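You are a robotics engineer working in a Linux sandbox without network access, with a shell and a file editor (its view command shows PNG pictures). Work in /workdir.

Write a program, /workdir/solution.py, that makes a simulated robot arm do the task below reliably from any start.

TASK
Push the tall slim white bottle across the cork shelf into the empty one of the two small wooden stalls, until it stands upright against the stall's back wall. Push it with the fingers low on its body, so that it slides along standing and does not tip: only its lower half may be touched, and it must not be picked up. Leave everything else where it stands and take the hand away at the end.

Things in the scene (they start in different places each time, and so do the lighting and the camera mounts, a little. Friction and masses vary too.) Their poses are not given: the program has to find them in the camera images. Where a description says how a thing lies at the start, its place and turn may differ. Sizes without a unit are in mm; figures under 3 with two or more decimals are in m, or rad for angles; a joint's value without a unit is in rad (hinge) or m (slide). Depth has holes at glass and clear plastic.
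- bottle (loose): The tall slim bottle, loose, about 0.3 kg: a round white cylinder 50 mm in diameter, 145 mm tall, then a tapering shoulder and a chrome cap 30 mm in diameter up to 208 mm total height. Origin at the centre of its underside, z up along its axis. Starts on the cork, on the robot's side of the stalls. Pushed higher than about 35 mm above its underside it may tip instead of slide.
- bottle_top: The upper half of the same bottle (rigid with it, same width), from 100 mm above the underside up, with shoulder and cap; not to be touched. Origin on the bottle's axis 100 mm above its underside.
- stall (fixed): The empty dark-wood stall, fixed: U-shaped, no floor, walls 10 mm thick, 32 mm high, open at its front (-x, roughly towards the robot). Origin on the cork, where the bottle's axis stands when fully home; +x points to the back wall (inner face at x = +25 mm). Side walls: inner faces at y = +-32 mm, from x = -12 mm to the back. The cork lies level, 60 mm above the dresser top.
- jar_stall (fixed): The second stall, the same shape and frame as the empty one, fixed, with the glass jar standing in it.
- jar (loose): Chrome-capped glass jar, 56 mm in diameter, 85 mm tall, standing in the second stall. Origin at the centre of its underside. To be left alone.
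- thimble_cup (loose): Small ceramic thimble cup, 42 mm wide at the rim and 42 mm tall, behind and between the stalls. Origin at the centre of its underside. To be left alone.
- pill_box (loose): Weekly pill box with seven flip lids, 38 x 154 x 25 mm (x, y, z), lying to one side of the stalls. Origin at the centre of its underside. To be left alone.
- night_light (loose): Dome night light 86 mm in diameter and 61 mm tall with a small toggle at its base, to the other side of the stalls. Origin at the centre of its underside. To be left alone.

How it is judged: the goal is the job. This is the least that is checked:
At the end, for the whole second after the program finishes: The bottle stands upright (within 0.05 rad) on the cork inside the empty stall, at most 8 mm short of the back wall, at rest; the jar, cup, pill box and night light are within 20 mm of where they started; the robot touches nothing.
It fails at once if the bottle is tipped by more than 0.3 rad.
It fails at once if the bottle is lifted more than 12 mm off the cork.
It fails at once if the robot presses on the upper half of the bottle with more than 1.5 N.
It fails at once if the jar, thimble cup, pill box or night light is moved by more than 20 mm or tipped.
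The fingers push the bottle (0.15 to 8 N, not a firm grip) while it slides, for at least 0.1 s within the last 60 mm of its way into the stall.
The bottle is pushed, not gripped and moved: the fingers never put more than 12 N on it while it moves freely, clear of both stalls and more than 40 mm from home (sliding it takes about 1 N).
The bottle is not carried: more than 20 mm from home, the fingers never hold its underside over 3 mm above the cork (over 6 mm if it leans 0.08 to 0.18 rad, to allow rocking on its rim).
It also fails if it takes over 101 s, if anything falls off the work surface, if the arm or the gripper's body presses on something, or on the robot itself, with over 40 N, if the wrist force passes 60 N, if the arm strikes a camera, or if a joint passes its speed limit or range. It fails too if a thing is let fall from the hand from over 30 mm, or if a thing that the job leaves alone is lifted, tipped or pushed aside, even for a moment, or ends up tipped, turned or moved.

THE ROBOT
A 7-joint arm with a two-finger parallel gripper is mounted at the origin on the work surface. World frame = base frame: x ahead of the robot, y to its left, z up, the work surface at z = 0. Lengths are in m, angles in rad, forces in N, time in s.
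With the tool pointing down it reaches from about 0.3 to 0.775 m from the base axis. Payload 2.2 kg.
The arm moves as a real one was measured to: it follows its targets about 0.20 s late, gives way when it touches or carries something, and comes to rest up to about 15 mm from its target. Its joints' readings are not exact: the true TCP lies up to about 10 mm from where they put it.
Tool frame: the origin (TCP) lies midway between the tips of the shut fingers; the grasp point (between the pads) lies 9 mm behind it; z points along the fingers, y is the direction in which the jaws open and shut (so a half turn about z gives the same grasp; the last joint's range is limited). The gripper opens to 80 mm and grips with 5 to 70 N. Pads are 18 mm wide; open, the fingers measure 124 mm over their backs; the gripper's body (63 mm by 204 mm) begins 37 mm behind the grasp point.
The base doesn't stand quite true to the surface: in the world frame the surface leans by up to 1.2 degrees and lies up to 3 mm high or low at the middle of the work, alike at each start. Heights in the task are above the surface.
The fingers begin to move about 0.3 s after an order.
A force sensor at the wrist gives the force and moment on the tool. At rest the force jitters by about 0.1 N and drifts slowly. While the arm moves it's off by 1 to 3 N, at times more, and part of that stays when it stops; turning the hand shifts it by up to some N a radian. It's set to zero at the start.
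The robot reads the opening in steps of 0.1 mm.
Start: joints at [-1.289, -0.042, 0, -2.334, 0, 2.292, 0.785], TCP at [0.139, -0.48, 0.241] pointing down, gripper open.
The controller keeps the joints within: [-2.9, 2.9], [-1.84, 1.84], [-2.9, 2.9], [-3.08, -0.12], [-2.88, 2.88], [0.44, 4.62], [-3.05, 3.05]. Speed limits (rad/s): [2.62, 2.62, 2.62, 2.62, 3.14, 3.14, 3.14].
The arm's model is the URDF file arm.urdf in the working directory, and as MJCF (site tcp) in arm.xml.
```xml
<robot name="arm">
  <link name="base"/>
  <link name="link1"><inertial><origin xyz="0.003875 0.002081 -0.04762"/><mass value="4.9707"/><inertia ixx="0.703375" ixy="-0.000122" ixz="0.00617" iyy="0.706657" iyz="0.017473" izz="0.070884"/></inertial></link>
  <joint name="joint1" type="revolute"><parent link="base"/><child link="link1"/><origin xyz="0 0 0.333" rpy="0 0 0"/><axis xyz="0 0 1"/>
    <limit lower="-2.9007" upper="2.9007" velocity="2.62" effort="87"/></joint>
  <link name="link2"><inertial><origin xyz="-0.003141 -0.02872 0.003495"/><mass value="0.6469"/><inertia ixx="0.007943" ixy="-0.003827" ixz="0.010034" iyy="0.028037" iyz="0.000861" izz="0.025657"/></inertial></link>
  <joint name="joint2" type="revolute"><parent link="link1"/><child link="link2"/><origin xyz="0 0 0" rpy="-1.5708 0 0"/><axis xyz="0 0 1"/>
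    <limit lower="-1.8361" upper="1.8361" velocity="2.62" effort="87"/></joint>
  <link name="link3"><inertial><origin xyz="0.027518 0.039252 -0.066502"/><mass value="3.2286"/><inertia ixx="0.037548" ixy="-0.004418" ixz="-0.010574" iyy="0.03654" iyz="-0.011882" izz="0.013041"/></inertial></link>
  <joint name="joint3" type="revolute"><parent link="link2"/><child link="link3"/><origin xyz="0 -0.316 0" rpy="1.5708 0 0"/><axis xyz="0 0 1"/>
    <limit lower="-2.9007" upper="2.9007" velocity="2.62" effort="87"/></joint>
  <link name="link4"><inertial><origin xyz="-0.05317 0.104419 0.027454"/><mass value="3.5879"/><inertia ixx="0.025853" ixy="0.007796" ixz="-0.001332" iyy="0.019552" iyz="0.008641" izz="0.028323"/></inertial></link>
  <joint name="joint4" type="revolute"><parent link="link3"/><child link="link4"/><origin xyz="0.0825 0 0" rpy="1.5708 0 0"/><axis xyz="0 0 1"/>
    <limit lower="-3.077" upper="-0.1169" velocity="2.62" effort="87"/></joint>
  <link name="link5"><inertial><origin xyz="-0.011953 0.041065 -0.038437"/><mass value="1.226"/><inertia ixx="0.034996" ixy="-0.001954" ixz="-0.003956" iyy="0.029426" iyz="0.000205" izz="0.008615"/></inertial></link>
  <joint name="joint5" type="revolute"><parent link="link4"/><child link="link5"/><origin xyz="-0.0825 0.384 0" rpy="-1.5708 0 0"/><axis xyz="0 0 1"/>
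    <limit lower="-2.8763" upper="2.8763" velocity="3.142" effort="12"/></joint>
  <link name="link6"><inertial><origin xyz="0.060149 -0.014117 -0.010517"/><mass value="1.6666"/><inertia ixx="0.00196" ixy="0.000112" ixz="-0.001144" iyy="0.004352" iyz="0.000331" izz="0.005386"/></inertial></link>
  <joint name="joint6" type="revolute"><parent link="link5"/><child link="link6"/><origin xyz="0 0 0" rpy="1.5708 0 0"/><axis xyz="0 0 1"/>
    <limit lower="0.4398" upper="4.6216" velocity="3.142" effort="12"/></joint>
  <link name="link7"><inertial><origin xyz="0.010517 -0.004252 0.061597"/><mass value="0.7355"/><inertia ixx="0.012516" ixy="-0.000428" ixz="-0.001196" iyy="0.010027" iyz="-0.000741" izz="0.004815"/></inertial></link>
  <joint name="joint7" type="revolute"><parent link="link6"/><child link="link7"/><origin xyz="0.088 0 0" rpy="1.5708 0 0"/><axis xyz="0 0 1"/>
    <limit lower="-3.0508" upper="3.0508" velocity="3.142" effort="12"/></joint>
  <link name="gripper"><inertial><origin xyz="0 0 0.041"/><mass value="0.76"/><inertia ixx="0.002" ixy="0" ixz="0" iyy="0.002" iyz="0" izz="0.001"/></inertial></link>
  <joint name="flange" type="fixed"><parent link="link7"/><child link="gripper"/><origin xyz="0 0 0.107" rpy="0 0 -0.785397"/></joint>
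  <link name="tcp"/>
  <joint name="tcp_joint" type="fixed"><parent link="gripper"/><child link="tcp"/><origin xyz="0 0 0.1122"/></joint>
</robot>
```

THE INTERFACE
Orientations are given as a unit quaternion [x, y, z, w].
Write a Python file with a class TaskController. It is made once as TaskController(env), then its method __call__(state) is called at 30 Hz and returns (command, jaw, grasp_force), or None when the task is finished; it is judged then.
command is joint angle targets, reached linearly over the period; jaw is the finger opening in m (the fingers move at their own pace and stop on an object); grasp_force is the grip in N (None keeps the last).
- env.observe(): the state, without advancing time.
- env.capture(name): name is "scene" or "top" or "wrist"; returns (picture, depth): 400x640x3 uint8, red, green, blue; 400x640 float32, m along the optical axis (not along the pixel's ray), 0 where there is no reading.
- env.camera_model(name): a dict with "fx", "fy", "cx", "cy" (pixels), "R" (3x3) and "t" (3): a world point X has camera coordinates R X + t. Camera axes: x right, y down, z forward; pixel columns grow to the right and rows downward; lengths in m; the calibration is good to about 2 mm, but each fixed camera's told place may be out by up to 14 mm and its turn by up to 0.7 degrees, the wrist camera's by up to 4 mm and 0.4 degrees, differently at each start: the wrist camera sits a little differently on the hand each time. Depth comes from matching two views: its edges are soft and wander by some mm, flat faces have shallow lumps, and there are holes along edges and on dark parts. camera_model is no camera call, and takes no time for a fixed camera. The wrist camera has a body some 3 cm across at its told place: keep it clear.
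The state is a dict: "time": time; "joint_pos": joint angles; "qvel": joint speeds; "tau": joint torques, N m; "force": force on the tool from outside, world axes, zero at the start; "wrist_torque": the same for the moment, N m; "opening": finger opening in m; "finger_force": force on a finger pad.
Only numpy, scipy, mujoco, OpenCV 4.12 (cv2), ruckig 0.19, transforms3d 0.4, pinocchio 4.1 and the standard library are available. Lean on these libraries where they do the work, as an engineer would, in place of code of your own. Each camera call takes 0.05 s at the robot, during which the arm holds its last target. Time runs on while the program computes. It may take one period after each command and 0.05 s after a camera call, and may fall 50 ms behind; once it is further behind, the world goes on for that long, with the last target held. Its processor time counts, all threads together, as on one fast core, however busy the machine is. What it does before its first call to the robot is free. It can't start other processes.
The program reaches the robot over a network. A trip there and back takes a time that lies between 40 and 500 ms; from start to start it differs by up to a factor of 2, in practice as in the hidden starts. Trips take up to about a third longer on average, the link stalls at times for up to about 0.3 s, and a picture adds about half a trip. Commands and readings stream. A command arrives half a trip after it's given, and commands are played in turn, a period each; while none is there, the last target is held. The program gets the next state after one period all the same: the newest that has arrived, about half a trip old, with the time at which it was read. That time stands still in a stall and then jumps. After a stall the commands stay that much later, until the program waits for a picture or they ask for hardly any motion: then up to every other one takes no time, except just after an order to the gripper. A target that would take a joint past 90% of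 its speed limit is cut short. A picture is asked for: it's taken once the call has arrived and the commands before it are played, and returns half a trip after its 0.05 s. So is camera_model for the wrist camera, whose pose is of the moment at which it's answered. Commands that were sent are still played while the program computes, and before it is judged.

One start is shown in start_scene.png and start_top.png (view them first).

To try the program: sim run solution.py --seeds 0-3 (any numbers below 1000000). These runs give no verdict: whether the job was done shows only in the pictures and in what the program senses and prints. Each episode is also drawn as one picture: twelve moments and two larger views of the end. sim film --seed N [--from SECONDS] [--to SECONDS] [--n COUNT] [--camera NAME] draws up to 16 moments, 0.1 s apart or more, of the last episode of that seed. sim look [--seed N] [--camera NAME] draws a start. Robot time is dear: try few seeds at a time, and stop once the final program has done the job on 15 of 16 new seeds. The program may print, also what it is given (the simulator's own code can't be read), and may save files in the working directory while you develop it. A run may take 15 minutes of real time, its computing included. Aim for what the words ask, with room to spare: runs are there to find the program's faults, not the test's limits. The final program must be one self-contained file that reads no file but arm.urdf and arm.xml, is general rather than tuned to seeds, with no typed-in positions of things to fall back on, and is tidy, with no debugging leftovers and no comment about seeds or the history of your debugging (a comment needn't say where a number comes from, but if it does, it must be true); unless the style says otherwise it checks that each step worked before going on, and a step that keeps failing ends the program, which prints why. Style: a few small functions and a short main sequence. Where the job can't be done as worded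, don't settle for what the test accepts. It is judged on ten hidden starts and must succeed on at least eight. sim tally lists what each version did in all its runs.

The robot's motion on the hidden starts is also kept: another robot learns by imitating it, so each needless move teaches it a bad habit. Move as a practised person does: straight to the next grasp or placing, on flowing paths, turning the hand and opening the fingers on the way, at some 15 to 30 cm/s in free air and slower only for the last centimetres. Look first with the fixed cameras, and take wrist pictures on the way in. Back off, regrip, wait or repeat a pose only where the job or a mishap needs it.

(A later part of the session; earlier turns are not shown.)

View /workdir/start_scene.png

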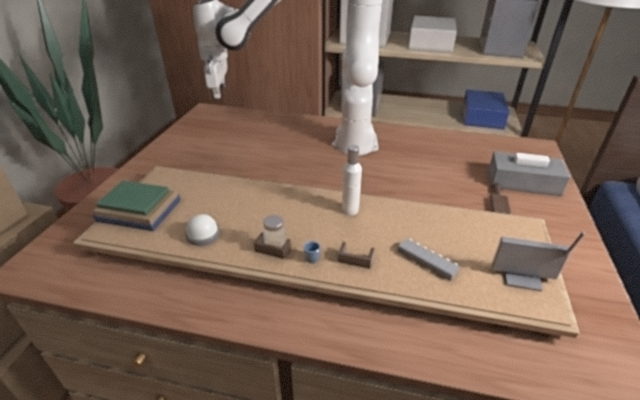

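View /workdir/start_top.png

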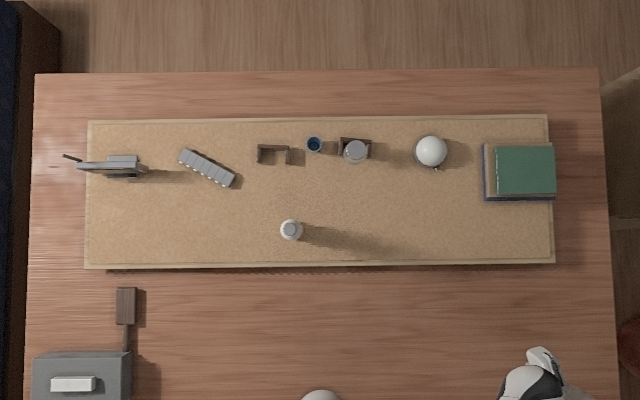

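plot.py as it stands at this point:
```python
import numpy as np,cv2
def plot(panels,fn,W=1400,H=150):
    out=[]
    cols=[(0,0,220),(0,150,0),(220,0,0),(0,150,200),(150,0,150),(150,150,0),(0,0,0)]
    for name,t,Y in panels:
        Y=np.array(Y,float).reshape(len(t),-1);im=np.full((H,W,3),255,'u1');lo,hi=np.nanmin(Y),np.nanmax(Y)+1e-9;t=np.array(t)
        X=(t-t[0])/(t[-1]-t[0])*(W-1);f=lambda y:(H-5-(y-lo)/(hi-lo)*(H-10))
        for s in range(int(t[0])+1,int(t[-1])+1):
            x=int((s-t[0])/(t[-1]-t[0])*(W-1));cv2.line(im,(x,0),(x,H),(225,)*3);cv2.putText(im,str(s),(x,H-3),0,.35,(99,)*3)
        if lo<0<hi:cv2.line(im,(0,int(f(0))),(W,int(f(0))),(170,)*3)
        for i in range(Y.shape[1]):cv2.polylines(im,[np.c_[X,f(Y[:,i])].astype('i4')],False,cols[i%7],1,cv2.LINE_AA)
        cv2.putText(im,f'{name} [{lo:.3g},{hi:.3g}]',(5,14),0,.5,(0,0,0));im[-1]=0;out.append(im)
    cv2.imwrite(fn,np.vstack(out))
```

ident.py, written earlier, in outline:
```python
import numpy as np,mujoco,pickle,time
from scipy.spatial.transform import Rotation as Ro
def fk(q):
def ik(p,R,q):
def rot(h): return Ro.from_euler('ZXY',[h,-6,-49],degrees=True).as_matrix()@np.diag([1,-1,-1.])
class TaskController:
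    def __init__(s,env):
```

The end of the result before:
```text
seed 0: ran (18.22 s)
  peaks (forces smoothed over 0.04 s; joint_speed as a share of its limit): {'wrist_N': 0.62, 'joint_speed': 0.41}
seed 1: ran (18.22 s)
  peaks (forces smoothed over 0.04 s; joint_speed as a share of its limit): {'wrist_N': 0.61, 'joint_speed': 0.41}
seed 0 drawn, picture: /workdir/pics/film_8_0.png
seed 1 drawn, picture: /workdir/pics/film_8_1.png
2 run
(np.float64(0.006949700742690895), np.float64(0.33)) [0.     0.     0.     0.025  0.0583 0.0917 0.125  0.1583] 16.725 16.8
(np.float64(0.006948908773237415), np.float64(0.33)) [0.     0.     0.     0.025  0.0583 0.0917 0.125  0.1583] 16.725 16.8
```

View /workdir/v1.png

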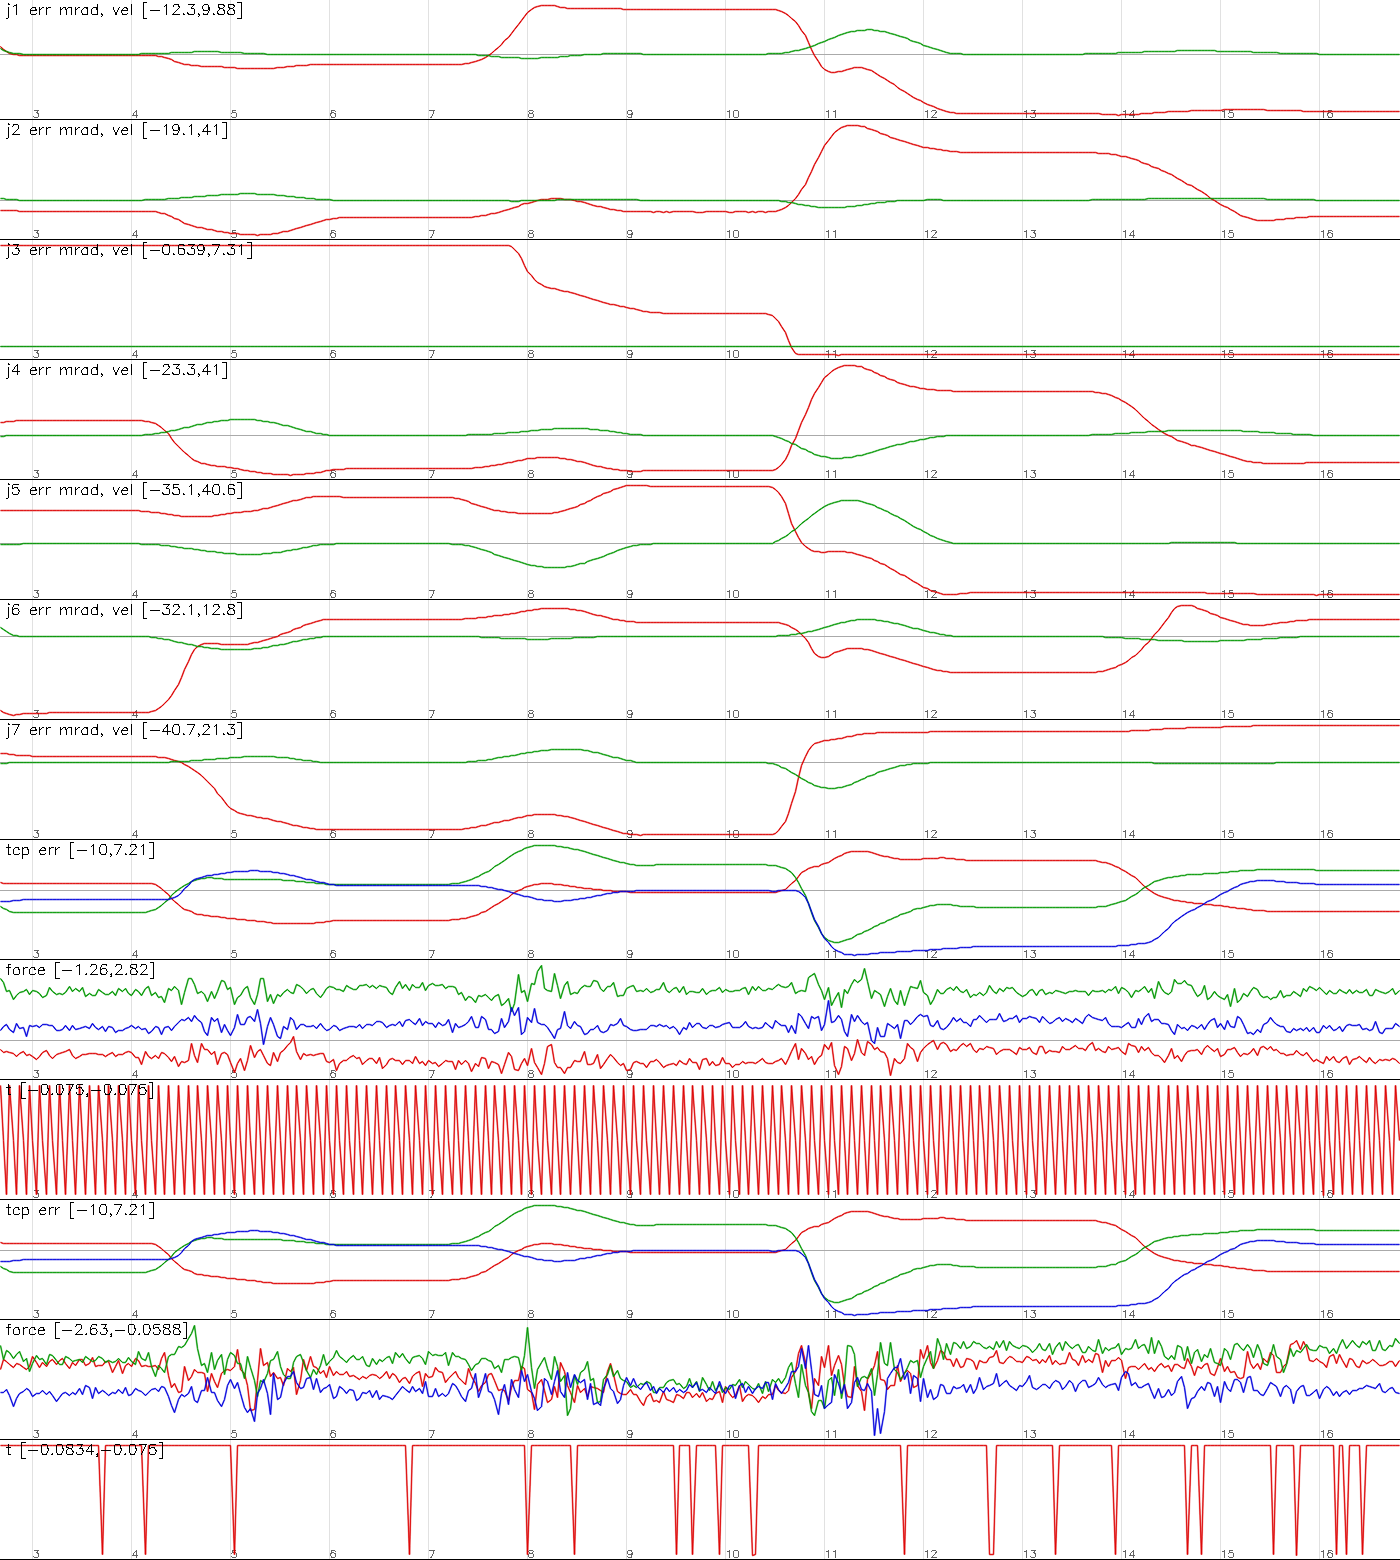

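```bash
cd /workdir; cat > an2.py <<'E'
import pickle,glob,numpy as np,mujoco
from plot import plot
from ident import fk,M,D
from scipy.optimize import least_squares
np.set_printoptions(precision=3,suppress=True,linewidth=200)
L,Q=pickle.load(open(sorted(glob.glob('data/id*'))[0],'rb'));Q=np.array(Q)
t=np.array([s['time'] for s in L]);q=np.array([s['joint_pos'] for s in L]);v=np.array([s['qvel'] for s in L]);tau=np.array([s['tau'] for s in L]);tc=np.arange(len(Q))/30
a=np.gradient(v,axis=0)*30
Js=[];G=[]
for qq,vv,aa in zip(q,v,a):
    D.qpos[:]=qq;D.qvel[:]=vv;mujoco.mj_forward(M,D);J=np.zeros((6,7));mujoco.mj_jacSite(M,D,J[:3],J[3:],0);Js.append(J);D.qacc[:]=aa;r=np.zeros(7);mujoco.mj_rne(M,D,1,r);G.append(r)
Js=np.array(Js);G=np.array(G);T=tau-G
k=np.arange(len(t))/30
plot([(f'j{j+1} tau-g, v',k,np.c_[T[:,j],v[:,j]]) for j in range(7)],'v1.png')
def res(x):
    e=np.array([np.interp(t-x[0],tc,Q[:,j]) for j in range(7)]).T-q
    Kq,Kx,Dq,Dx=x[1:8],np.repeat(x[8:10],3),x[10:17],np.repeat(x[17:19],3)
    w=np.einsum('nij,nj->ni',Js,e)*Kx-np.einsum('nij,nj->ni',Js,v)*Dx
    return (e*Kq-v*Dq+np.einsum('nij,ni->nj',Js,w)+x[19:26]-T)[5:].ravel()
r=least_squares(res,np.r_[.2,40,30,50,25,35,25,10,500,15,4,6,5,5,3,2,1,37,2,np.zeros(7)],x_scale='jac');print(r.x,r.fun.reshape(-1,7).std(0),T.std(0))
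E
python an2.py
```

View /workdir/v1.png

View /workdir/pics/film_8_0.png

```text
[  0.222  56.016  35.421  74.195  33.385  34.383  30.017  12.581 265.98    6.374   4.141   6.075  -4.945   5.569   2.361   1.939   1.279  14.594   0.942   0.289   0.077   0.427  -0.132  -0.064
  -0.078  -0.166] [0.107 0.178 0.115 0.15  0.121 0.081 0.073] [0.571 0.866 0.324 0.791 1.107 0.565 0.368]
```

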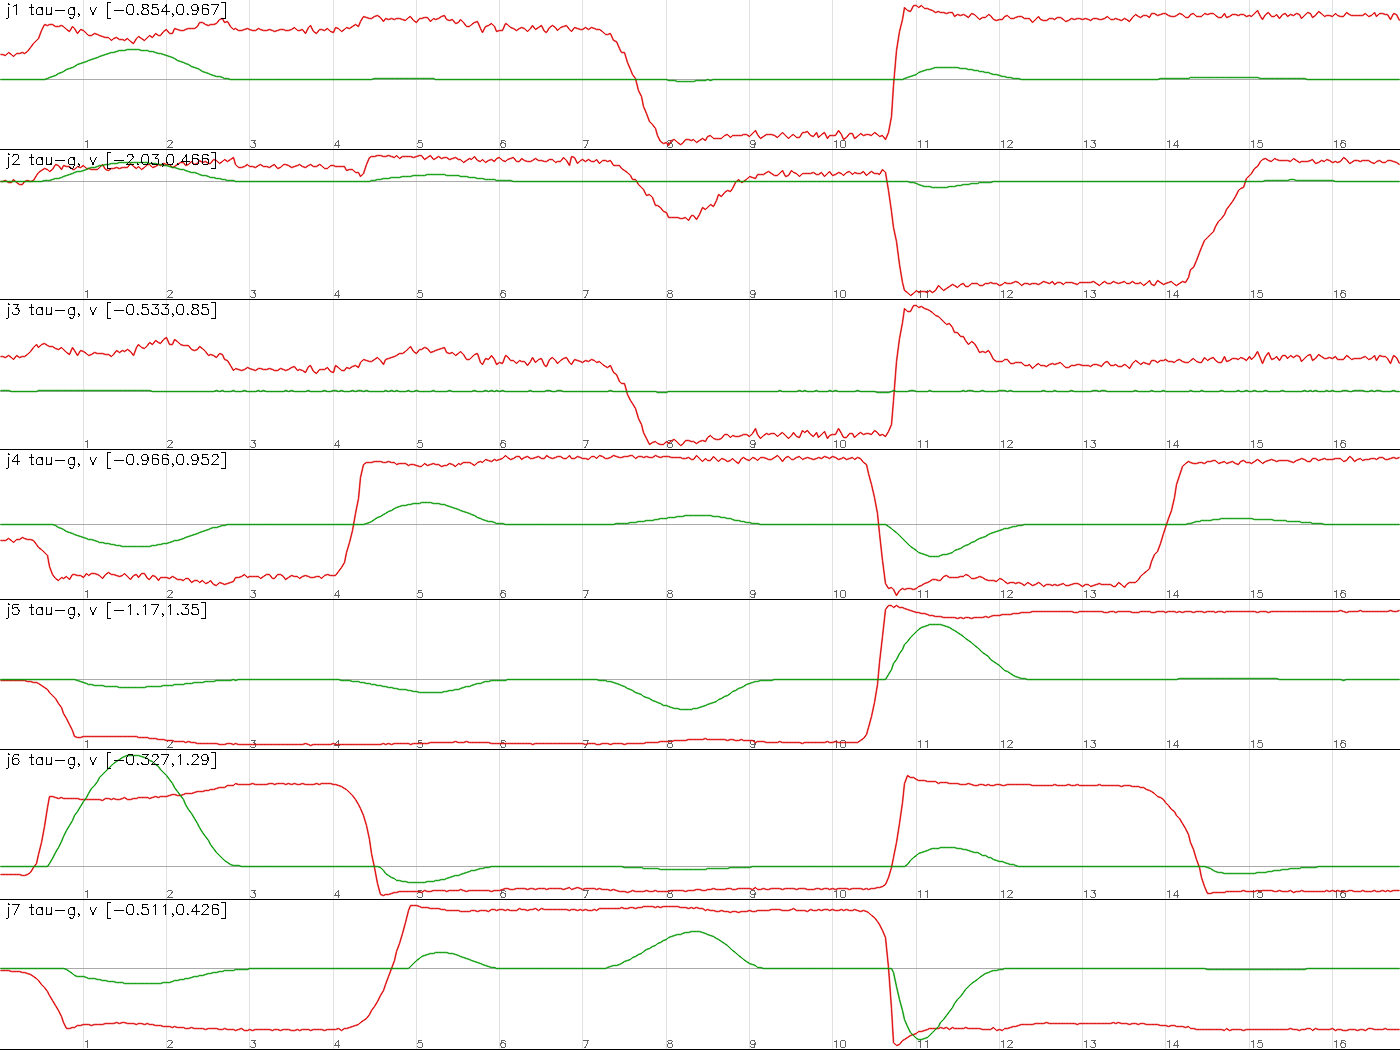

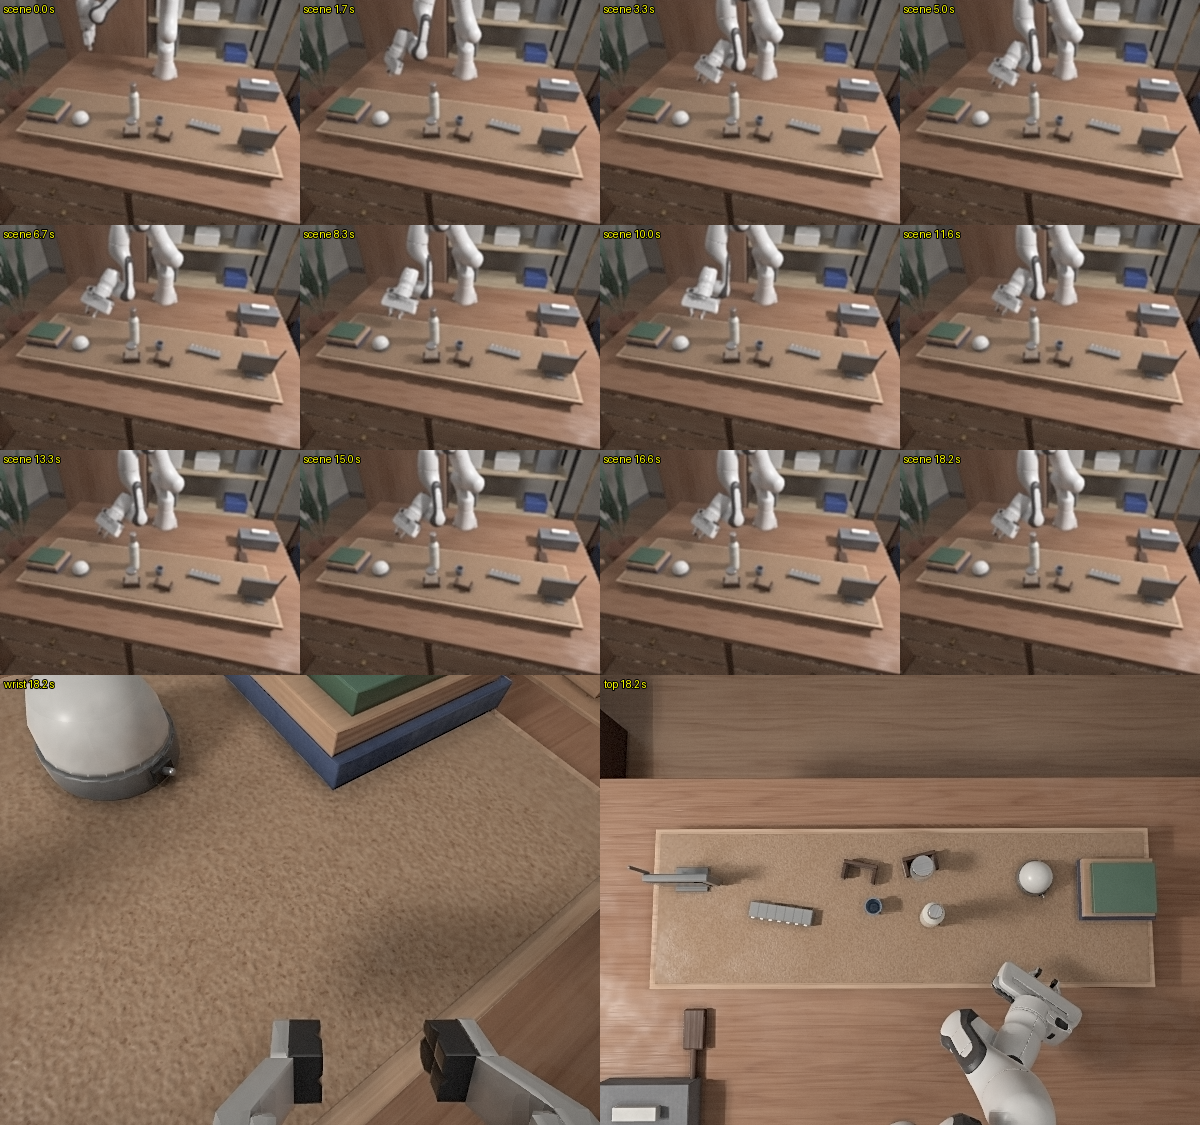

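```bash
cd /workdir; cat >> an2.py <<'E'
from scipy.signal import lfilter
def res(x,mode):
    tf=np.arange(0,17,.002);Qf=np.array([np.interp(tf-x[0],tc,Q[:,j]) for j in range(7)]).T
    al=np.exp(-.002/abs(x[26]));Qf=lfilter([1-al],[1,-al],Qf-Q[0],axis=0)+Q[0]
    qd=np.array([np.interp(t,tf,Qf[:,j]) for j in range(7)]).T;e=qd-q
    Kq,Kx,Dq,Dx=x[1:8],np.repeat(x[8:10],3),x[10:17],np.repeat(x[17:19],3)
    w=np.einsum('nij,nj->ni',Js,e)*Kx-np.einsum('nij,nj->ni',Js,v)*Dx
    r=(e*Kq-v*Dq+np.einsum('nij,ni->nj',Js,w)+x[19:26]-T)
    return r[mode].ravel()
x0=np.r_[.15,40,30,50,25,35,25,10,500,15,4,6,5,5,3,2,1,37,2,np.zeros(7),.05]
for mode in (k>.2,k>3,(np.abs(v).max(1)<.03)):
  r=least_squares(res,x0,args=(mode,),x_scale=np.abs(x0)+.1,loss='soft_l1',f_scale=.05);print(r.x,r.fun.reshape(-1,7).std(0))
for j in range(7): print(j,np.median(T[v[:,j]>.01,j]) ,np.median(T[v[:,j]<-.01,j]),T[0,j])
E
python an2.py 2>&1 | grep -v Warn
```

```text
  return _methods._mean(a, axis=axis, dtype=dtype,
  ret = ret.dtype.type(ret / rcount)
[  0.222  56.016  35.421  74.195  33.385  34.383  30.017  12.581 265.98    6.374   4.141   6.075  -4.945   5.569   2.361   1.939   1.279  14.594   0.942   0.289   0.077   0.427  -0.132  -0.064
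  -0.078  -0.166] [0.107 0.178 0.115 0.15  0.121 0.081 0.073] [0.571 0.866 0.324 0.791 1.107 0.565 0.368]
[  0.216  55.803  33.062  79.74   34.544  34.153  29.886  12.322 279.393   6.274   4.372   5.764  -3.441   5.758   2.655   2.182   1.232  18.153   0.835   0.295   0.104   0.44   -0.14   -0.051
  -0.088  -0.148   0.   ] [0.121 0.185 0.122 0.164 0.105 0.075 0.06 ]
[  0.168  53.842  34.845  70.893  33.568  34.111  30.857  12.772 277.056   3.571   5.16    7.181  -2.089   6.085   2.846   1.863   1.646  21.785   0.842   0.302   0.1     0.409  -0.116  -0.019
  -0.063  -0.134   0.038] [0.091 0.095 0.074 0.128 0.072 0.048 0.066]
[  0.198  53.71   32.664  74.957  33.203  34.264  30.545  12.476 297.281   4.261   4.274   0.644  -0.114   2.389   3.511   2.683  -7.286  40.494  -0.174   0.31    0.123   0.408  -0.157  -0.032
  -0.077  -0.142  -0.002] [0.065 0.066 0.051 0.037 0.067 0.041 0.075]
0 0.7874244486326923 -0.7973557747760758 0.32189198759775545
1 0.3477975308788679 -1.8812663397523028 -0.006847943126050637
2 nan -0.4521024616459943 0.33684733798644023
3 0.8646658735104147 -0.7448342483354509 -0.21672312903079316
4 1.2194779878016269 -1.120096277855932 -0.009243380631050846
5 0.8631038292592343 -0.28106244310929274 -0.09296465016363253
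6 0.4014816050049761 -0.39733143574162944 -0.015219657520303098
```

```bash
cd /workdir; cat > solution.py <<'E'
"""Push the tall bottle into the empty stall with two parted fingertips.

The fingertips form a fork that seats the bottle low on its body and steers it.
The hand leans back, and a little to the left, so that its body and camera stay
clear of the bottle. Hand poses are rows (x, y, lift, heading): x, y is where
the axis of a seated bottle stands, lift is the height above the pushing height.
"""
from dataclasses import dataclass

import cv2
import numpy as np
import pinocchio as pin
from scipy import ndimage
from scipy.interpolate import BPoly
from scipy.optimize import least_squares
from scipy.spatial.transform import Rotation

DT = 1 / 30
ATTEMPTS = 3

# The things.
CORK_HEIGHT = 0.060
BOTTLE_RADIUS, BOTTLE_HEIGHT = 0.025, 0.208
WALL_HEIGHT = 0.032
WALL_CENTRES = np.array([[0.030, 0, 0], [0.0115, 0.037, 0], [0.0115, -0.037, 0]])
WALL_HALVES = np.array([[0.005, 0.042, WALL_HEIGHT]] + 2 * [[0.0235, 0.005, WALL_HEIGHT]])

# The push.
JAW = 0.034
PUSH_HEIGHT = 0.020                     # TCP above the cork
SEAT = 0.024                            # axis of the seated bottle ahead of the TCP
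LEAN = Rotation.from_euler("XY", [-6, -49], degrees=True).as_matrix() @ np.diag([1, -1, -1])
STEER, STEER_LIMIT = np.radians([28, 38])   # travel off the heading: wanted, and allowed
ENTRY = 0.042                           # the bottle is lined up this far from home
PRESS = 0.008                           # target beyond home; the soft arm makes about 3 N of it
HOME_GAP = 0.004
STANDOFF, HOVER = 0.060, 0.040          # the hand looks from this far back and up
ROOM, LEAST_ROOM = 0.020, 0.005         # distance to other things: wanted, and allowed
AIR_SPEED, PUSH_SPEED, TOUCH_SPEED, JOINT_SPEED = 0.28, 0.08, 0.035, 1.1
FORCE_LIMIT = 14.0

# The arm's controller and joint friction, fitted to its motion in free air.
JOINT_STIFFNESS = np.diag([54, 34, 73, 33.5, 34, 30.5, 12.5])
TOOL_STIFFNESS = np.diag([280, 280, 280, 5, 5, 5])
FRICTION = np.array([0.79, 1.11, 0.65, 0.80, 1.17, 0.57, 0.40])
TORQUE_BIAS = np.array([-0.30, -0.87, -0.22, 0.20, 0.08, 0.37, 0.14])

# Spheres (x, y, z, radius) in the tool frame: the edges of the gripper's body, fingers, camera.
HAND = np.array(
    [[x, y, z, 0] for y in np.linspace(-0.102, 0.102, 9)
     for x, z in [(0.032, -0.046), (0, -0.046), (-0.032, -0.046), (-0.032, -0.085)]]
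    + [[0, y, -0.020, 0.010] for y in (-0.029, 0.029)] + [[0.082, -0.021, -0.091, 0.015]])
VOXEL = 0.004
GRID_CORNER, GRID_SHAPE = np.array([0.30, -0.48, 0]), (140, 240, 32)

MODEL = pin.buildModelFromUrdf("arm.urdf")
DATA = MODEL.createData()
TCP = MODEL.getFrameId("tcp")


class Failure(Exception):
    """The job cannot go on."""


# ---------------------------------------------------------------- geometry

def unit(angle):
    return np.stack([np.cos(angle), np.sin(angle)], -1)


def turned(xy, angle):
    c, s = np.cos(angle), np.sin(angle)
    return np.stack([c * xy[..., 0] - s * xy[..., 1], s * xy[..., 0] + c * xy[..., 1]], -1)


def bezier(controls, count):
    return BPoly(np.asarray(controls)[:, None], [0, 1])(np.linspace(0, 1, count))


def above(plane, points):
    """World points as (x, y of their foot on the cork, height above it)."""
    height = points[..., 2] - plane[0] - points[..., :2] @ plane[1:]
    return np.concatenate([points[..., :2] + height[..., None] * plane[1:], height[..., None]], -1)


def wall_distance(stall, points):
    """Signed distance of points (x, y, height) from the walls of a stall (x, y, yaw)."""
    local = np.c_[turned(points[:, :2] - stall[:2], -stall[2]), points[:, 2]]
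    out = np.abs(local[:, None] - WALL_CENTRES) - WALL_HALVES
    return (np.linalg.norm(np.maximum(out, 0), axis=2) + np.minimum(out.max(2), 0)).min(1)


@dataclass
class Scene:
    plane: np.ndarray       # the cork: z = plane @ (1, x, y)
    bottle: np.ndarray      # x, y
    stall: np.ndarray       # x, y, yaw
    field: np.ndarray       # voxel grid of distances to everything but the cork and the bottle
    corner: np.ndarray      # the grid's first voxel

    def room(self, points):
        index = np.moveaxis((points - self.corner) / VOXEL, -1, 0)
        return ndimage.map_coordinates(self.field, index, order=1, mode="nearest")

    def bottle_in_stall(self):
        return turned(self.bottle - self.stall[:2], -self.stall[2])


# ---------------------------------------------------------------- seeing

def rays(camera, shape):
    """The camera's place and each pixel's ray per unit of depth, in the world."""
    v, u = np.indices(shape)
    local = np.dstack([(u - camera["cx"]) / camera["fx"], (v - camera["cy"]) / camera["fy"], np.ones(shape)])
    return -camera["R"].T @ camera["t"], local @ camera["R"]


def fit_cork(points, plane):
    terms, z = np.c_[np.ones(len(points)), points[:, :2]], points[:, 2]
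    for gate in (0.03, 0.012, 0.006, 0.003):
        off = z - terms @ plane
        near = np.abs(off) < 0.03
        if near.sum() < 500:
            raise Failure("the cork shelf is not in view")
        near &= np.abs(off - np.median(off[near])) < gate
        plane = np.linalg.lstsq(terms[near], z[near], rcond=None)[0]
    return plane


def spot_bottle(points, valid):
    """The bottle's place and pixels in the top view: the one slim thing of its height."""
    labels, _ = ndimage.label(valid & (points[..., 2] > 0.11), np.ones((3, 3)))
    for label in np.flatnonzero(np.bincount(labels.ravel()) > 60)[1:]:
        blob = points[labels == label]
        top = blob[blob[:, 2] > 0.155]
        if (len(top) > 30 and abs(np.percentile(top[:, 2], 90) - BOTTLE_HEIGHT) < 0.025
                and np.ptp(blob[:, :2], axis=0).max() < 0.09):
            return top[:, :2].mean(0), ndimage.binary_dilation(labels == label, iterations=5)
    raise Failure("the bottle is not in the top view")


def spot_stall(heights):
    """The empty stall in a height map: U-shaped walls with bare cork in and around them."""
    cells = np.c_[(np.indices((29, 29)).reshape(2, -1).T - 14) * VOXEL, np.zeros(29 * 29)]
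    heights = np.minimum(heights, 0.05).astype(np.float32)

    def model(stall):
        return WALL_HEIGHT * np.clip(0.5 - wall_distance(stall, cells) / 0.008, 0, 1)

    matches = []
    for yaw in np.radians(np.arange(-48, 49, 6)):
        template = model(np.array([0, 0, yaw])).reshape(29, 29).astype(np.float32)
        misfit = cv2.matchTemplate(heights, template, cv2.TM_SQDIFF) / np.sum(template ** 2)
        matches.append((misfit.min(), np.unravel_index(misfit.argmin(), misfit.shape), yaw))
    misfit, (i, j), yaw = min(matches)
    if misfit > 0.75:
        raise Failure("the empty stall is not in the top view")
    patch = heights[i:i + 29, j:j + 29].ravel()
    stall = least_squares(lambda s: model(s) - patch, [0, 0, yaw], x_scale=[1, 1, 30]).x
    return stall + [*(GRID_CORNER[:2] + VOXEL * np.array([i + 14, j + 14])), 0]


def survey(env):
    """Map the shelf with the top camera."""
    depth = env.capture("top")[1]
    origin, ray = rays(env.camera_model("top"), depth.shape)
    world, valid = origin + ray * depth[..., None], depth > 0
    cell = np.rint((world[..., :2] - GRID_CORNER[:2]) / VOXEL)
    inside = np.all((cell >= 0) & (cell < GRID_SHAPE[:2]), -1)
    plane = fit_cork(world[valid & inside][::5], np.array([CORK_HEIGHT, 0, 0]))
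    points = above(plane, world)
    bottle, bottle_pixels = spot_bottle(points, valid & inside)

    # Large holes in the depth are glass or clear plastic: count them as low things.
    holes = ndimage.binary_opening(~valid, np.ones((3, 3)))
    start, step = above(plane, origin), above(plane, origin + ray[holes]) - above(plane, origin)
    points[holes] = start + step * (0.025 - start[2]) / step[:, 2:]
    points = points[(valid | holes) & ~bottle_pixels]
    cell = np.rint((points[:, :2] - GRID_CORNER[:2]) / VOXEL).astype(int)
    inside = np.all((cell >= 0) & (cell < GRID_SHAPE[:2]), 1)
    heights = np.zeros(GRID_SHAPE[:2])
    np.maximum.at(heights, tuple(cell[inside].T), points[inside, 2])

    labels, _ = ndimage.label(heights > 0.012, np.ones((3, 3)))
    things = (labels > 0) & (np.bincount(labels.ravel())[labels] > 5)
    solid = things[..., None] & (heights[..., None] >= VOXEL * np.arange(GRID_SHAPE[2]))
    field = ndimage.distance_transform_edt(~solid, sampling=VOXEL)
    return Scene(plane, bottle, spot_stall(heights), field, GRID_CORNER.copy())


def fit_bottle(points, eye, expected):
    """The bottle's foot and its lean, from the side that a camera at eye sees."""
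    points = points[np.linalg.norm(points[:, :2] - expected, axis=1) < 0.15]
    tall = points[(points[:, 2] > 0.095) & (points[:, 2] < 0.14)]
    if len(tall) < 50:
        raise Failure("the bottle is not in the wrist view")
    face = np.median(tall[:, :2], axis=0)
    guess = face + 0.8 * BOTTLE_RADIUS * (face - eye) / np.linalg.norm(face - eye)
    side = points[(np.linalg.norm(points[:, :2] - guess, axis=1) < 0.036)
                  & (points[:, 2] > 0.04) & (points[:, 2] < 0.14)]
    side = side[::len(side) // 1500 + 1]

    def misfit(axis):
        return np.linalg.norm(side[:, :2] - axis[:2] - side[:, 2:] * axis[2:], axis=1) - BOTTLE_RADIUS

    axis = least_squares(misfit, [*guess, 0, 0], loss="cauchy", f_scale=0.001, x_scale=[1, 1, 10, 10]).x
    return axis[:2], np.linalg.norm(axis[2:])


def fit_stall(points, stall, bottle):
    """Refine the stall's place from the walls that show beside the bottle."""
    points = points[(points[:, 2] > 0.008) & (points[:, 2] < 0.04)
                    & (np.linalg.norm(points[:, :2] - bottle, axis=1) > BOTTLE_RADIUS + 0.005)]
    yaw = stall[2]
    for gate in (0.018, 0.006):
        walls = points[wall_distance(stall, points) < gate]
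        if len(walls) < 60:
            raise Failure("the stall is not in the wrist view")
        place = least_squares(lambda xy: wall_distance(np.r_[xy, yaw], walls), stall[:2],
                              loss="soft_l1", f_scale=0.001).x
        stall = np.r_[place, yaw]
    return stall


# ---------------------------------------------------------------- kinematics

def tool_pose(q):
    pin.framesForwardKinematics(MODEL, DATA, q)
    return DATA.oMf[TCP].copy()


def jacobian(q):
    return pin.computeFrameJacobian(MODEL, DATA, q, TCP, pin.LOCAL_WORLD_ALIGNED)


def solve_rows(rows, plane, q):
    """Joint angles along hand rows, carrying on from q with joint 3 held; None if out of reach."""
    path = []
    for row in rows:
        xy = row[:2] - SEAT * unit(row[3])
        place = np.r_[xy, plane[0] + plane[1:] @ xy + PUSH_HEIGHT + row[2]]
        rotation = pin.rpy.rpyToMatrix(0, 0, row[3]) @ LEAN
        for _ in range(40):
            pose = tool_pose(q)
            error = np.r_[place - pose.translation, pin.log3(rotation @ pose.rotation.T)]
            if np.abs(error).max() < 2e-5:
                break
            jac = jacobian(q) * [1, 1, 0, 1, 1, 1, 1]
            step = jac.T @ np.linalg.solve(jac @ jac.T + 1e-5 * np.eye(6), error)
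            q = q + step / max(1, np.abs(step).max() / 0.2)
        else:
            return None
        path.append(q)
    return np.array(path) if within_limits(path) else None


def within_limits(path):
    return np.all((path > MODEL.lowerPositionLimit + 0.07) & (path < MODEL.upperPositionLimit - 0.07))


def arm_room(path, scene, with_bottle):
    """The least distance of the hand and wrist from the cork and the things along a joint path."""
    spheres = []
    for q in path:
        pose, wrist = tool_pose(q), DATA.oMi[5]
        spheres.append(np.vstack([HAND[:, :3] @ pose.rotation.T + pose.translation,
                                  wrist.translation, wrist.act(np.array([0, 0.085, 0]))]))
    points = above(scene.plane, np.array(spheres))
    room = np.minimum(scene.room(points), points[..., 2] + 0.01)
    if with_bottle:
        aside = np.linalg.norm(points[..., :2] - scene.bottle, axis=2) - BOTTLE_RADIUS
        room = np.minimum(room, np.maximum(aside, points[..., 2] - BOTTLE_HEIGHT))
    return (room - np.r_[HAND[:, 3], 0.06, 0.05]).min()


# ---------------------------------------------------------------- planning

def backed_off(row, back, lift):
    return row + np.r_[-back * unit(row[3]), lift, 0]


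def route_margins(rows, scene):
    """How far each step's travel is off the heading, and the room for bottle and hand."""
    travel = turned(np.diff(rows[:, :2], axis=0), -(rows[1:, 3] + rows[:-1, 3]) / 2)
    offsets = HAND[:, :3] @ LEAN.T + [-SEAT, 0, PUSH_HEIGHT]
    poses = np.vstack([backed_off(rows[0], STANDOFF / 2, HOVER / 4), rows])[:, None]
    hand = np.dstack([poses[..., :2] + turned(offsets, poses[..., 3]), poses[..., 2] + offsets[:, 2]])
    room = np.r_[scene.room(rows[2:, :3]) - BOTTLE_RADIUS, (scene.room(hand) - HAND[:, 3]).min(1)]
    return np.arctan2(travel[:, 1], travel[:, 0]), room


def plan_route(scene):
    """Rows that steer the bottle from where it stands to the stall's entry, facing in."""
    yaw = scene.stall[2]
    entry = scene.stall[:2] - ENTRY * unit(yaw)

    def controls(free):
        xy = np.vstack([scene.bottle, free[:6].reshape(3, 2), entry])
        return np.c_[xy, np.zeros(5), np.r_[free[6:], yaw]]

    def cost(free):
        steer, room = route_margins(bezier(controls(free), 25), scene)
        steps = np.diff(controls(free), axis=0)
        return np.r_[10 * steps[:, :2].ravel(), 1.5 * steps[:, 3], 0.25 * steer,
                     8 * np.maximum(np.abs(steer) - STEER, 0), 60 * np.maximum(ROOM - room, 0)]

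    chord = entry - scene.bottle
    for bow in (0.0, 0.06, 0.12):
        xy = scene.bottle + np.outer([0.3, 0.6, 0.9], chord) - np.outer([bow, bow, bow + 0.01], unit(yaw))
        headings = yaw + (np.arctan2(chord[1], chord[0]) - yaw) * np.array([0.7, 0.7, 0.6, 0.4])
        best = least_squares(cost, np.r_[xy.ravel(), headings], x_scale=[0.1] * 6 + [1] * 4,
                             ftol=1e-3, max_nfev=60)
        rows = bezier(controls(best.x), 40)
        steer, room = route_margins(rows, scene)
        if np.abs(steer).max() < STEER_LIMIT and room.min() > LEAST_ROOM:
            return rows
    raise Failure("there is no way to the stall that keeps the bottle and the hand clear of the other things")


def choose_posture(route, scene):
    """Joint angles at the standoff from which the whole push takes the least joint motion."""
    home = np.r_[scene.stall[:2], 0, scene.stall[2]]
    rows = np.vstack([backed_off(route[0], STANDOFF, HOVER), route[::3], backed_off(home, -PRESS, 0)])
    lead_in = np.linspace([np.mean(rows[:, 0]) - 0.08, 0, 0, 0], rows[0], 4)
    options = []
    for elbow in (-0.6, -0.3, 0.0, 0.3, 0.6):
        seed = np.array([-0.8 * elbow, 0.7, elbow, -2.4, 0, 4.0, 0.785])
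        path = solve_rows(np.vstack([lead_in[:-1], rows]), scene.plane, seed)
        if path is not None and arm_room(path[3:], scene, with_bottle=False) > 0:
            effort = np.linalg.norm(np.diff(path[3:], axis=0), axis=1).sum() + 0.3 * abs(elbow)
            options.append((effort, path[3]))
    if not options:
        raise Failure("the arm cannot follow the push without touching something")
    return min(options, key=lambda option: option[0])[1]


def plan_approach(start, goal, scene):
    """A joint path to the standoff, bowed back and up no more than it takes to stay clear."""
    inverse = np.linalg.pinv(jacobian(goal))[:, :3]
    for back, up in [(0, 0), (0.04, 0.04), (0.08, 0.06), (0.13, 0.08), (0.2, 0.12), (0.1, 0.25), (0.1, 0.4)]:
        path = bezier([start, (start + 2 * goal) / 3 + inverse @ [-back, 0, up], goal], 50)
        if within_limits(path) and arm_room(path, scene, with_bottle=True) > ROOM:
            return path
    raise Failure("there is no clear way for the hand to get behind the bottle")


def glide(start, contact):
    """Rows from the standoff down to the bottle, level for the last stretch."""
    gap = np.linalg.norm(contact[:2] - start[:2])
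    level = [backed_off(contact, share * gap, 0) for share in (0.7, 0.5, 0.25)]
    return bezier([start, *level, contact], 20)


def timed(path, speeds, ease):
    """Sample a joint path at the control rate within tool and joint speeds, easing in and out."""
    places = np.array([tool_pose(q).translation for q in path])
    spans = np.maximum(np.linalg.norm(np.diff(places, axis=0), axis=1) / speeds,
                       np.abs(np.diff(path, axis=0)).max(1) / JOINT_SPEED)
    clock = np.r_[0, np.cumsum(spans + 1e-6)]
    window = np.hanning(round(ease / DT) + 2)
    ticks = np.arange(-len(window), clock[-1] / DT + len(window)) * DT
    samples = np.array([np.interp(ticks, clock, joint) for joint in path.T])
    return np.array([np.convolve(joint, window / window.sum(), "valid") for joint in samples]).T[2:]


# ---------------------------------------------------------------- the robot

class TaskController:
    def __init__(self, env):
        self.env = env
        self.state = env.observe()
        self.q = np.array(self.state["joint_pos"])      # where the arm is meant to be
        self.sliding = np.zeros(7)                      # the way each joint last moved, -1 to 1
        self.camera = env.camera_model("wrist")
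        self.camera_origin, ray = rays(self.camera, (400, 640))
        tool = tool_pose(self.q)
        self.eye = tool.actInv(self.camera_origin)
        self.rays = ray[::3, ::3] @ tool.rotation
        self.steps = self.run()

    def __call__(self, state):
        self.state = state
        try:
            return next(self.steps, None)
        except Failure as failure:
            print("Giving up:", failure)
            return None

    def command(self, q):
        """The order that brings the arm to q, with its joint friction fed forward."""
        self.sliding = np.clip(self.sliding + np.clip((q - self.q) / 0.001, -0.4, 0.4), -1, 1)
        self.q = q
        jac = jacobian(q)
        stiffness = JOINT_STIFFNESS + jac.T @ TOOL_STIFFNESS @ jac
        return q + np.linalg.solve(stiffness, TORQUE_BIAS + FRICTION * self.sliding), JAW, None

    def follow(self, path, speeds, ease=0.4, guarded=True):
        """Follow a joint path; if guarded, stop short when the hand meets resistance."""
        for q in timed(path, speeds, ease):
            if guarded and np.linalg.norm(self.state["force"]) > FORCE_LIMIT:
                print("Stopped short: the hand met resistance.")
                return
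            yield self.command(q)

    def sweep(self, rows, speeds, scene, **options):
        path = solve_rows(rows[1:], scene.plane, self.q)
        if path is None:
            raise Failure("the push has left the arm's reach")
        yield from self.follow(np.vstack([self.q, path]), speeds, **options)

    def row(self, scene):
        """The hand row at which the arm is meant to be."""
        pose = tool_pose(self.q)
        turn = pose.rotation @ LEAN.T
        heading = np.arctan2(turn[1, 0], turn[0, 0])
        x, y, z = pose.translation
        return np.r_[[x, y] + SEAT * unit(heading), z - scene.plane @ [1, x, y] - PUSH_HEIGHT, heading]

    def wrist_cloud(self):
        """The wrist camera's place and points in the world, taken once the arm has come to rest."""
        for _ in range(6):
            for _ in range(8):
                yield self.command(self.q)
            depth = self.env.capture("wrist")[1][::3, ::3]
            state = self.env.observe()
            q = np.array(state["joint_pos"])
            if np.linalg.norm(jacobian(q)[:3] @ state["qvel"]) < 0.01:
                tool = tool_pose(q)
                local = (self.eye + self.rays * depth[..., None])[depth > 0]
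                return tool.act(self.eye), local @ tool.rotation.T + tool.translation
        raise Failure("the arm does not come to rest")

    def look(self, scene, expected, at_stall):
        """Measure the cork's height, the bottle and, if asked, the stall with the wrist camera."""
        eye, world = yield from self.wrist_cloud()
        plane = fit_cork(world[np.linalg.norm(world[:, :2] - expected, axis=1) < 0.15][::2], scene.plane)
        points = above(plane, world)
        scene.bottle, lean = fit_bottle(points, eye[:2], expected)
        scene.plane[0] += (plane - scene.plane) @ np.r_[1, scene.bottle]
        if at_stall:
            scene.stall = fit_stall(points, scene.stall, scene.bottle)
        return lean

    def push_to_entry(self, scene):
        route = plan_route(scene)
        approach = plan_approach(self.q, choose_posture(route, scene), scene)
        yield from self.follow(approach, AIR_SPEED, ease=0.7)
        yield from self.look(scene, scene.bottle, at_stall=False)

        # The bottle ties the map to the arm's own frame.
        shift = scene.bottle - route[0, :2]
        route[:, :2] += shift
        scene.stall[:2] += shift
        scene.corner[:2] += shift
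        rows = np.vstack([glide(self.row(scene), route[0]), route[1:]])
        to_bottle = np.linalg.norm(rows[1:, :2] - scene.bottle, axis=1)
        speeds = np.where(to_bottle < 0.012, TOUCH_SPEED, np.where(rows[1:, 2] > 0.002, 0.15, PUSH_SPEED))
        yield from self.sweep(rows, speeds, scene)
        yield from self.look(scene, self.row(scene)[:2], at_stall=True)

    def push_home(self, scene):
        """Centre the bottle in the stall's mouth and press it lightly against the back wall."""
        yaw = scene.stall[2]
        start = self.row(scene)
        seated = np.r_[scene.bottle, 0, yaw]
        if start[2] > HOVER / 2:
            lead_in = glide(start, seated)
        else:
            lead_in = start[None]
        x, _ = scene.bottle_in_stall()
        home = np.r_[scene.stall[:2], 0, yaw]
        aim = lead_in[-1] - seated
        aim = np.r_[turned(turned(aim[:2], -yaw) * [0, 1], yaw), 0, 0]
        stroke = bezier([lead_in[-1], backed_off(home, -0.65 * x, 0) + aim, backed_off(home, -0.4 * x, 0) + aim,
                         backed_off(home, -PRESS, 0) + aim], 15)
        yield from self.sweep(np.vstack([lead_in, stroke[1:]]), TOUCH_SPEED, scene)

    def withdraw(self, scene):
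        """Draw the fingers straight back off the bottle, then up."""
        start = self.row(scene)
        rows = glide(backed_off(start, 1.5 * STANDOFF, 1.3 * HOVER), start)[::-1]
        yield from self.sweep(rows, 0.15, scene, guarded=False)

    def run(self):
        scene = survey(self.env)
        for attempt in range(ATTEMPTS):
            if attempt == 0 or not lined_up(scene):
                yield from self.push_to_entry(scene)
            if lined_up(scene):
                yield from self.push_home(scene)
            yield from self.withdraw(scene)
            lean = yield from self.look(scene, scene.bottle, at_stall=True)
            x, y = scene.bottle_in_stall()
            if x > -HOME_GAP and abs(y) < 0.012:
                print(f"The bottle is home: gap {-1000 * x:.1f} mm, {1000 * y:.1f} mm off centre, lean {lean:.3f}.")
                return
            print(f"The bottle is {-1000 * x:.0f} mm short and {1000 * y:.0f} mm off centre.")
        raise Failure(f"the bottle is not home after {ATTEMPTS} attempts")


def lined_up(scene):
    """Whether a straight push can take the bottle between the side walls."""
    x, y = scene.bottle_in_stall()
    return x > -2 * ENTRY and abs(y) < 0.010 + 0.25 * abs(x)
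E
cat > off.py <<'E'
import pickle,glob,time,numpy as np,cv2,sys
import solution as S
np.set_printoptions(precision=3,suppress=True,linewidth=200)
class Env:
    def __init__(s,d):s.d=d
    def capture(s,n):return s.d[n][0]
    def camera_model(s,n):return s.d[n][1]
q0=np.array([-1.289,-0.042,0,-2.334,0,2.292,0.785])
def draw(sc,route):
    im=cv2.applyColorMap(np.clip(sc.field[:,:,1]*2500,0,255).astype('u1'),cv2.COLORMAP_BONE);im=cv2.resize(im,None,fx=2,fy=2)
    px=lambda p:tuple(int(v) for v in ((p-sc.corner[:2])/S.VOXEL*2+1)[::-1])
    cv2.circle(im,px(sc.bottle),12,(0,255,0));cv2.line(im,px(sc.stall[:2]),px(sc.stall[:2]+.03*S.unit(sc.stall[2])),(0,255,255))
    if route is not None:
      for r in route: cv2.circle(im,px(r[:2]),1,(0,0,255))
      off=S.HAND[:,:3]@S.LEAN.T-[S.SEAT,0,0]
      for r in route[::13]:
        cv2.polylines(im,[cv2.convexHull(np.array([px(p) for p in r[:2]+S.turned(off[:36],r[3])]))],True,(255,100,0))
    return im[::-1,::-1]
def test(sc):
    route=None
    try:
        t1=time.process_time();route=S.plan_route(sc);t2=time.process_time();st,room=S.route_margins(route,sc)
        q=S.choose_posture(route,sc);t3=time.process_time();ap=S.plan_approach(q0,q,sc);t4=time.process_time()
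        print('  steer %.0f room %.3f h0 %.0f'%(np.degrees(abs(st).max()),room.min(),np.degrees(route[0,3])),q,'T',len(S.timed(ap,.28,.7))/30,np.diff([t1,t2,t3,t4]))
    except S.Failure as e:print('  FAIL',e)
    return draw(sc,route)
if __name__=='__main__':
  ims=[]
  for f in sorted(glob.glob('data/cap*')):
    t=time.process_time();sc=S.survey(Env(pickle.load(open(f,'rb'))));print(sc.plane,sc.bottle,sc.stall,time.process_time()-t)
    ims.append(test(sc))
  cv2.imwrite('v1.png',np.vstack([np.hstack(ims[:3]),np.hstack(ims[3:6])]))
E
OMP_NUM_THREADS=1 python off.py
```

View /workdir/v1.png

```text
[ 0.074 -0.013 -0.003] [ 0.579 -0.063] [ 0.682  0.11  -0.213] 0.23403162200000005
  FAIL there is no way to the stall that keeps the bottle and the hand clear of the other things
[ 0.071 -0.006 -0.003] [0.577 0.045] [ 0.687  0.151 -0.185] 0.18671034099999995
  steer 28 room 0.016 h0 47 [ 0.134  0.681 -0.6   -2.275 -1.305  4.243  1.112] T 3.6333333333333333 [0.024 0.012 0.001]
[ 0.059 -0.014  0.006] [0.54  0.077] [ 0.617 -0.086  0.16 ] 0.18280980999999996
  FAIL there is no way to the stall that keeps the bottle and the hand clear of the other things
[ 0.074 -0.013 -0.013] [0.49 0.02] [ 0.707 -0.091 -0.001] 0.1692262390000001
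  steer 26 room 0.019 h0 -22 [ 0.298  0.423  0.3   -2.778  1.076  4.128  0.619] T 3.9 [0.015 0.01  0.008]
[ 0.058 -0.016 -0.004] [0.563 0.046] [ 0.673  0.071 -0.184] 0.16408145500000004
  steer 23 room 0.020 h0 15 [-0.053  0.474  0.    -2.765 -0.215  4.097  0.62 ] T 3.3333333333333335 [0.019 0.009 0.001]
[ 0.058 -0.011 -0.005] [0.515 0.038] [ 0.677 -0.111 -0.044] 0.152584979
  FAIL there is no clear way for the hand to get behind the bottle
```

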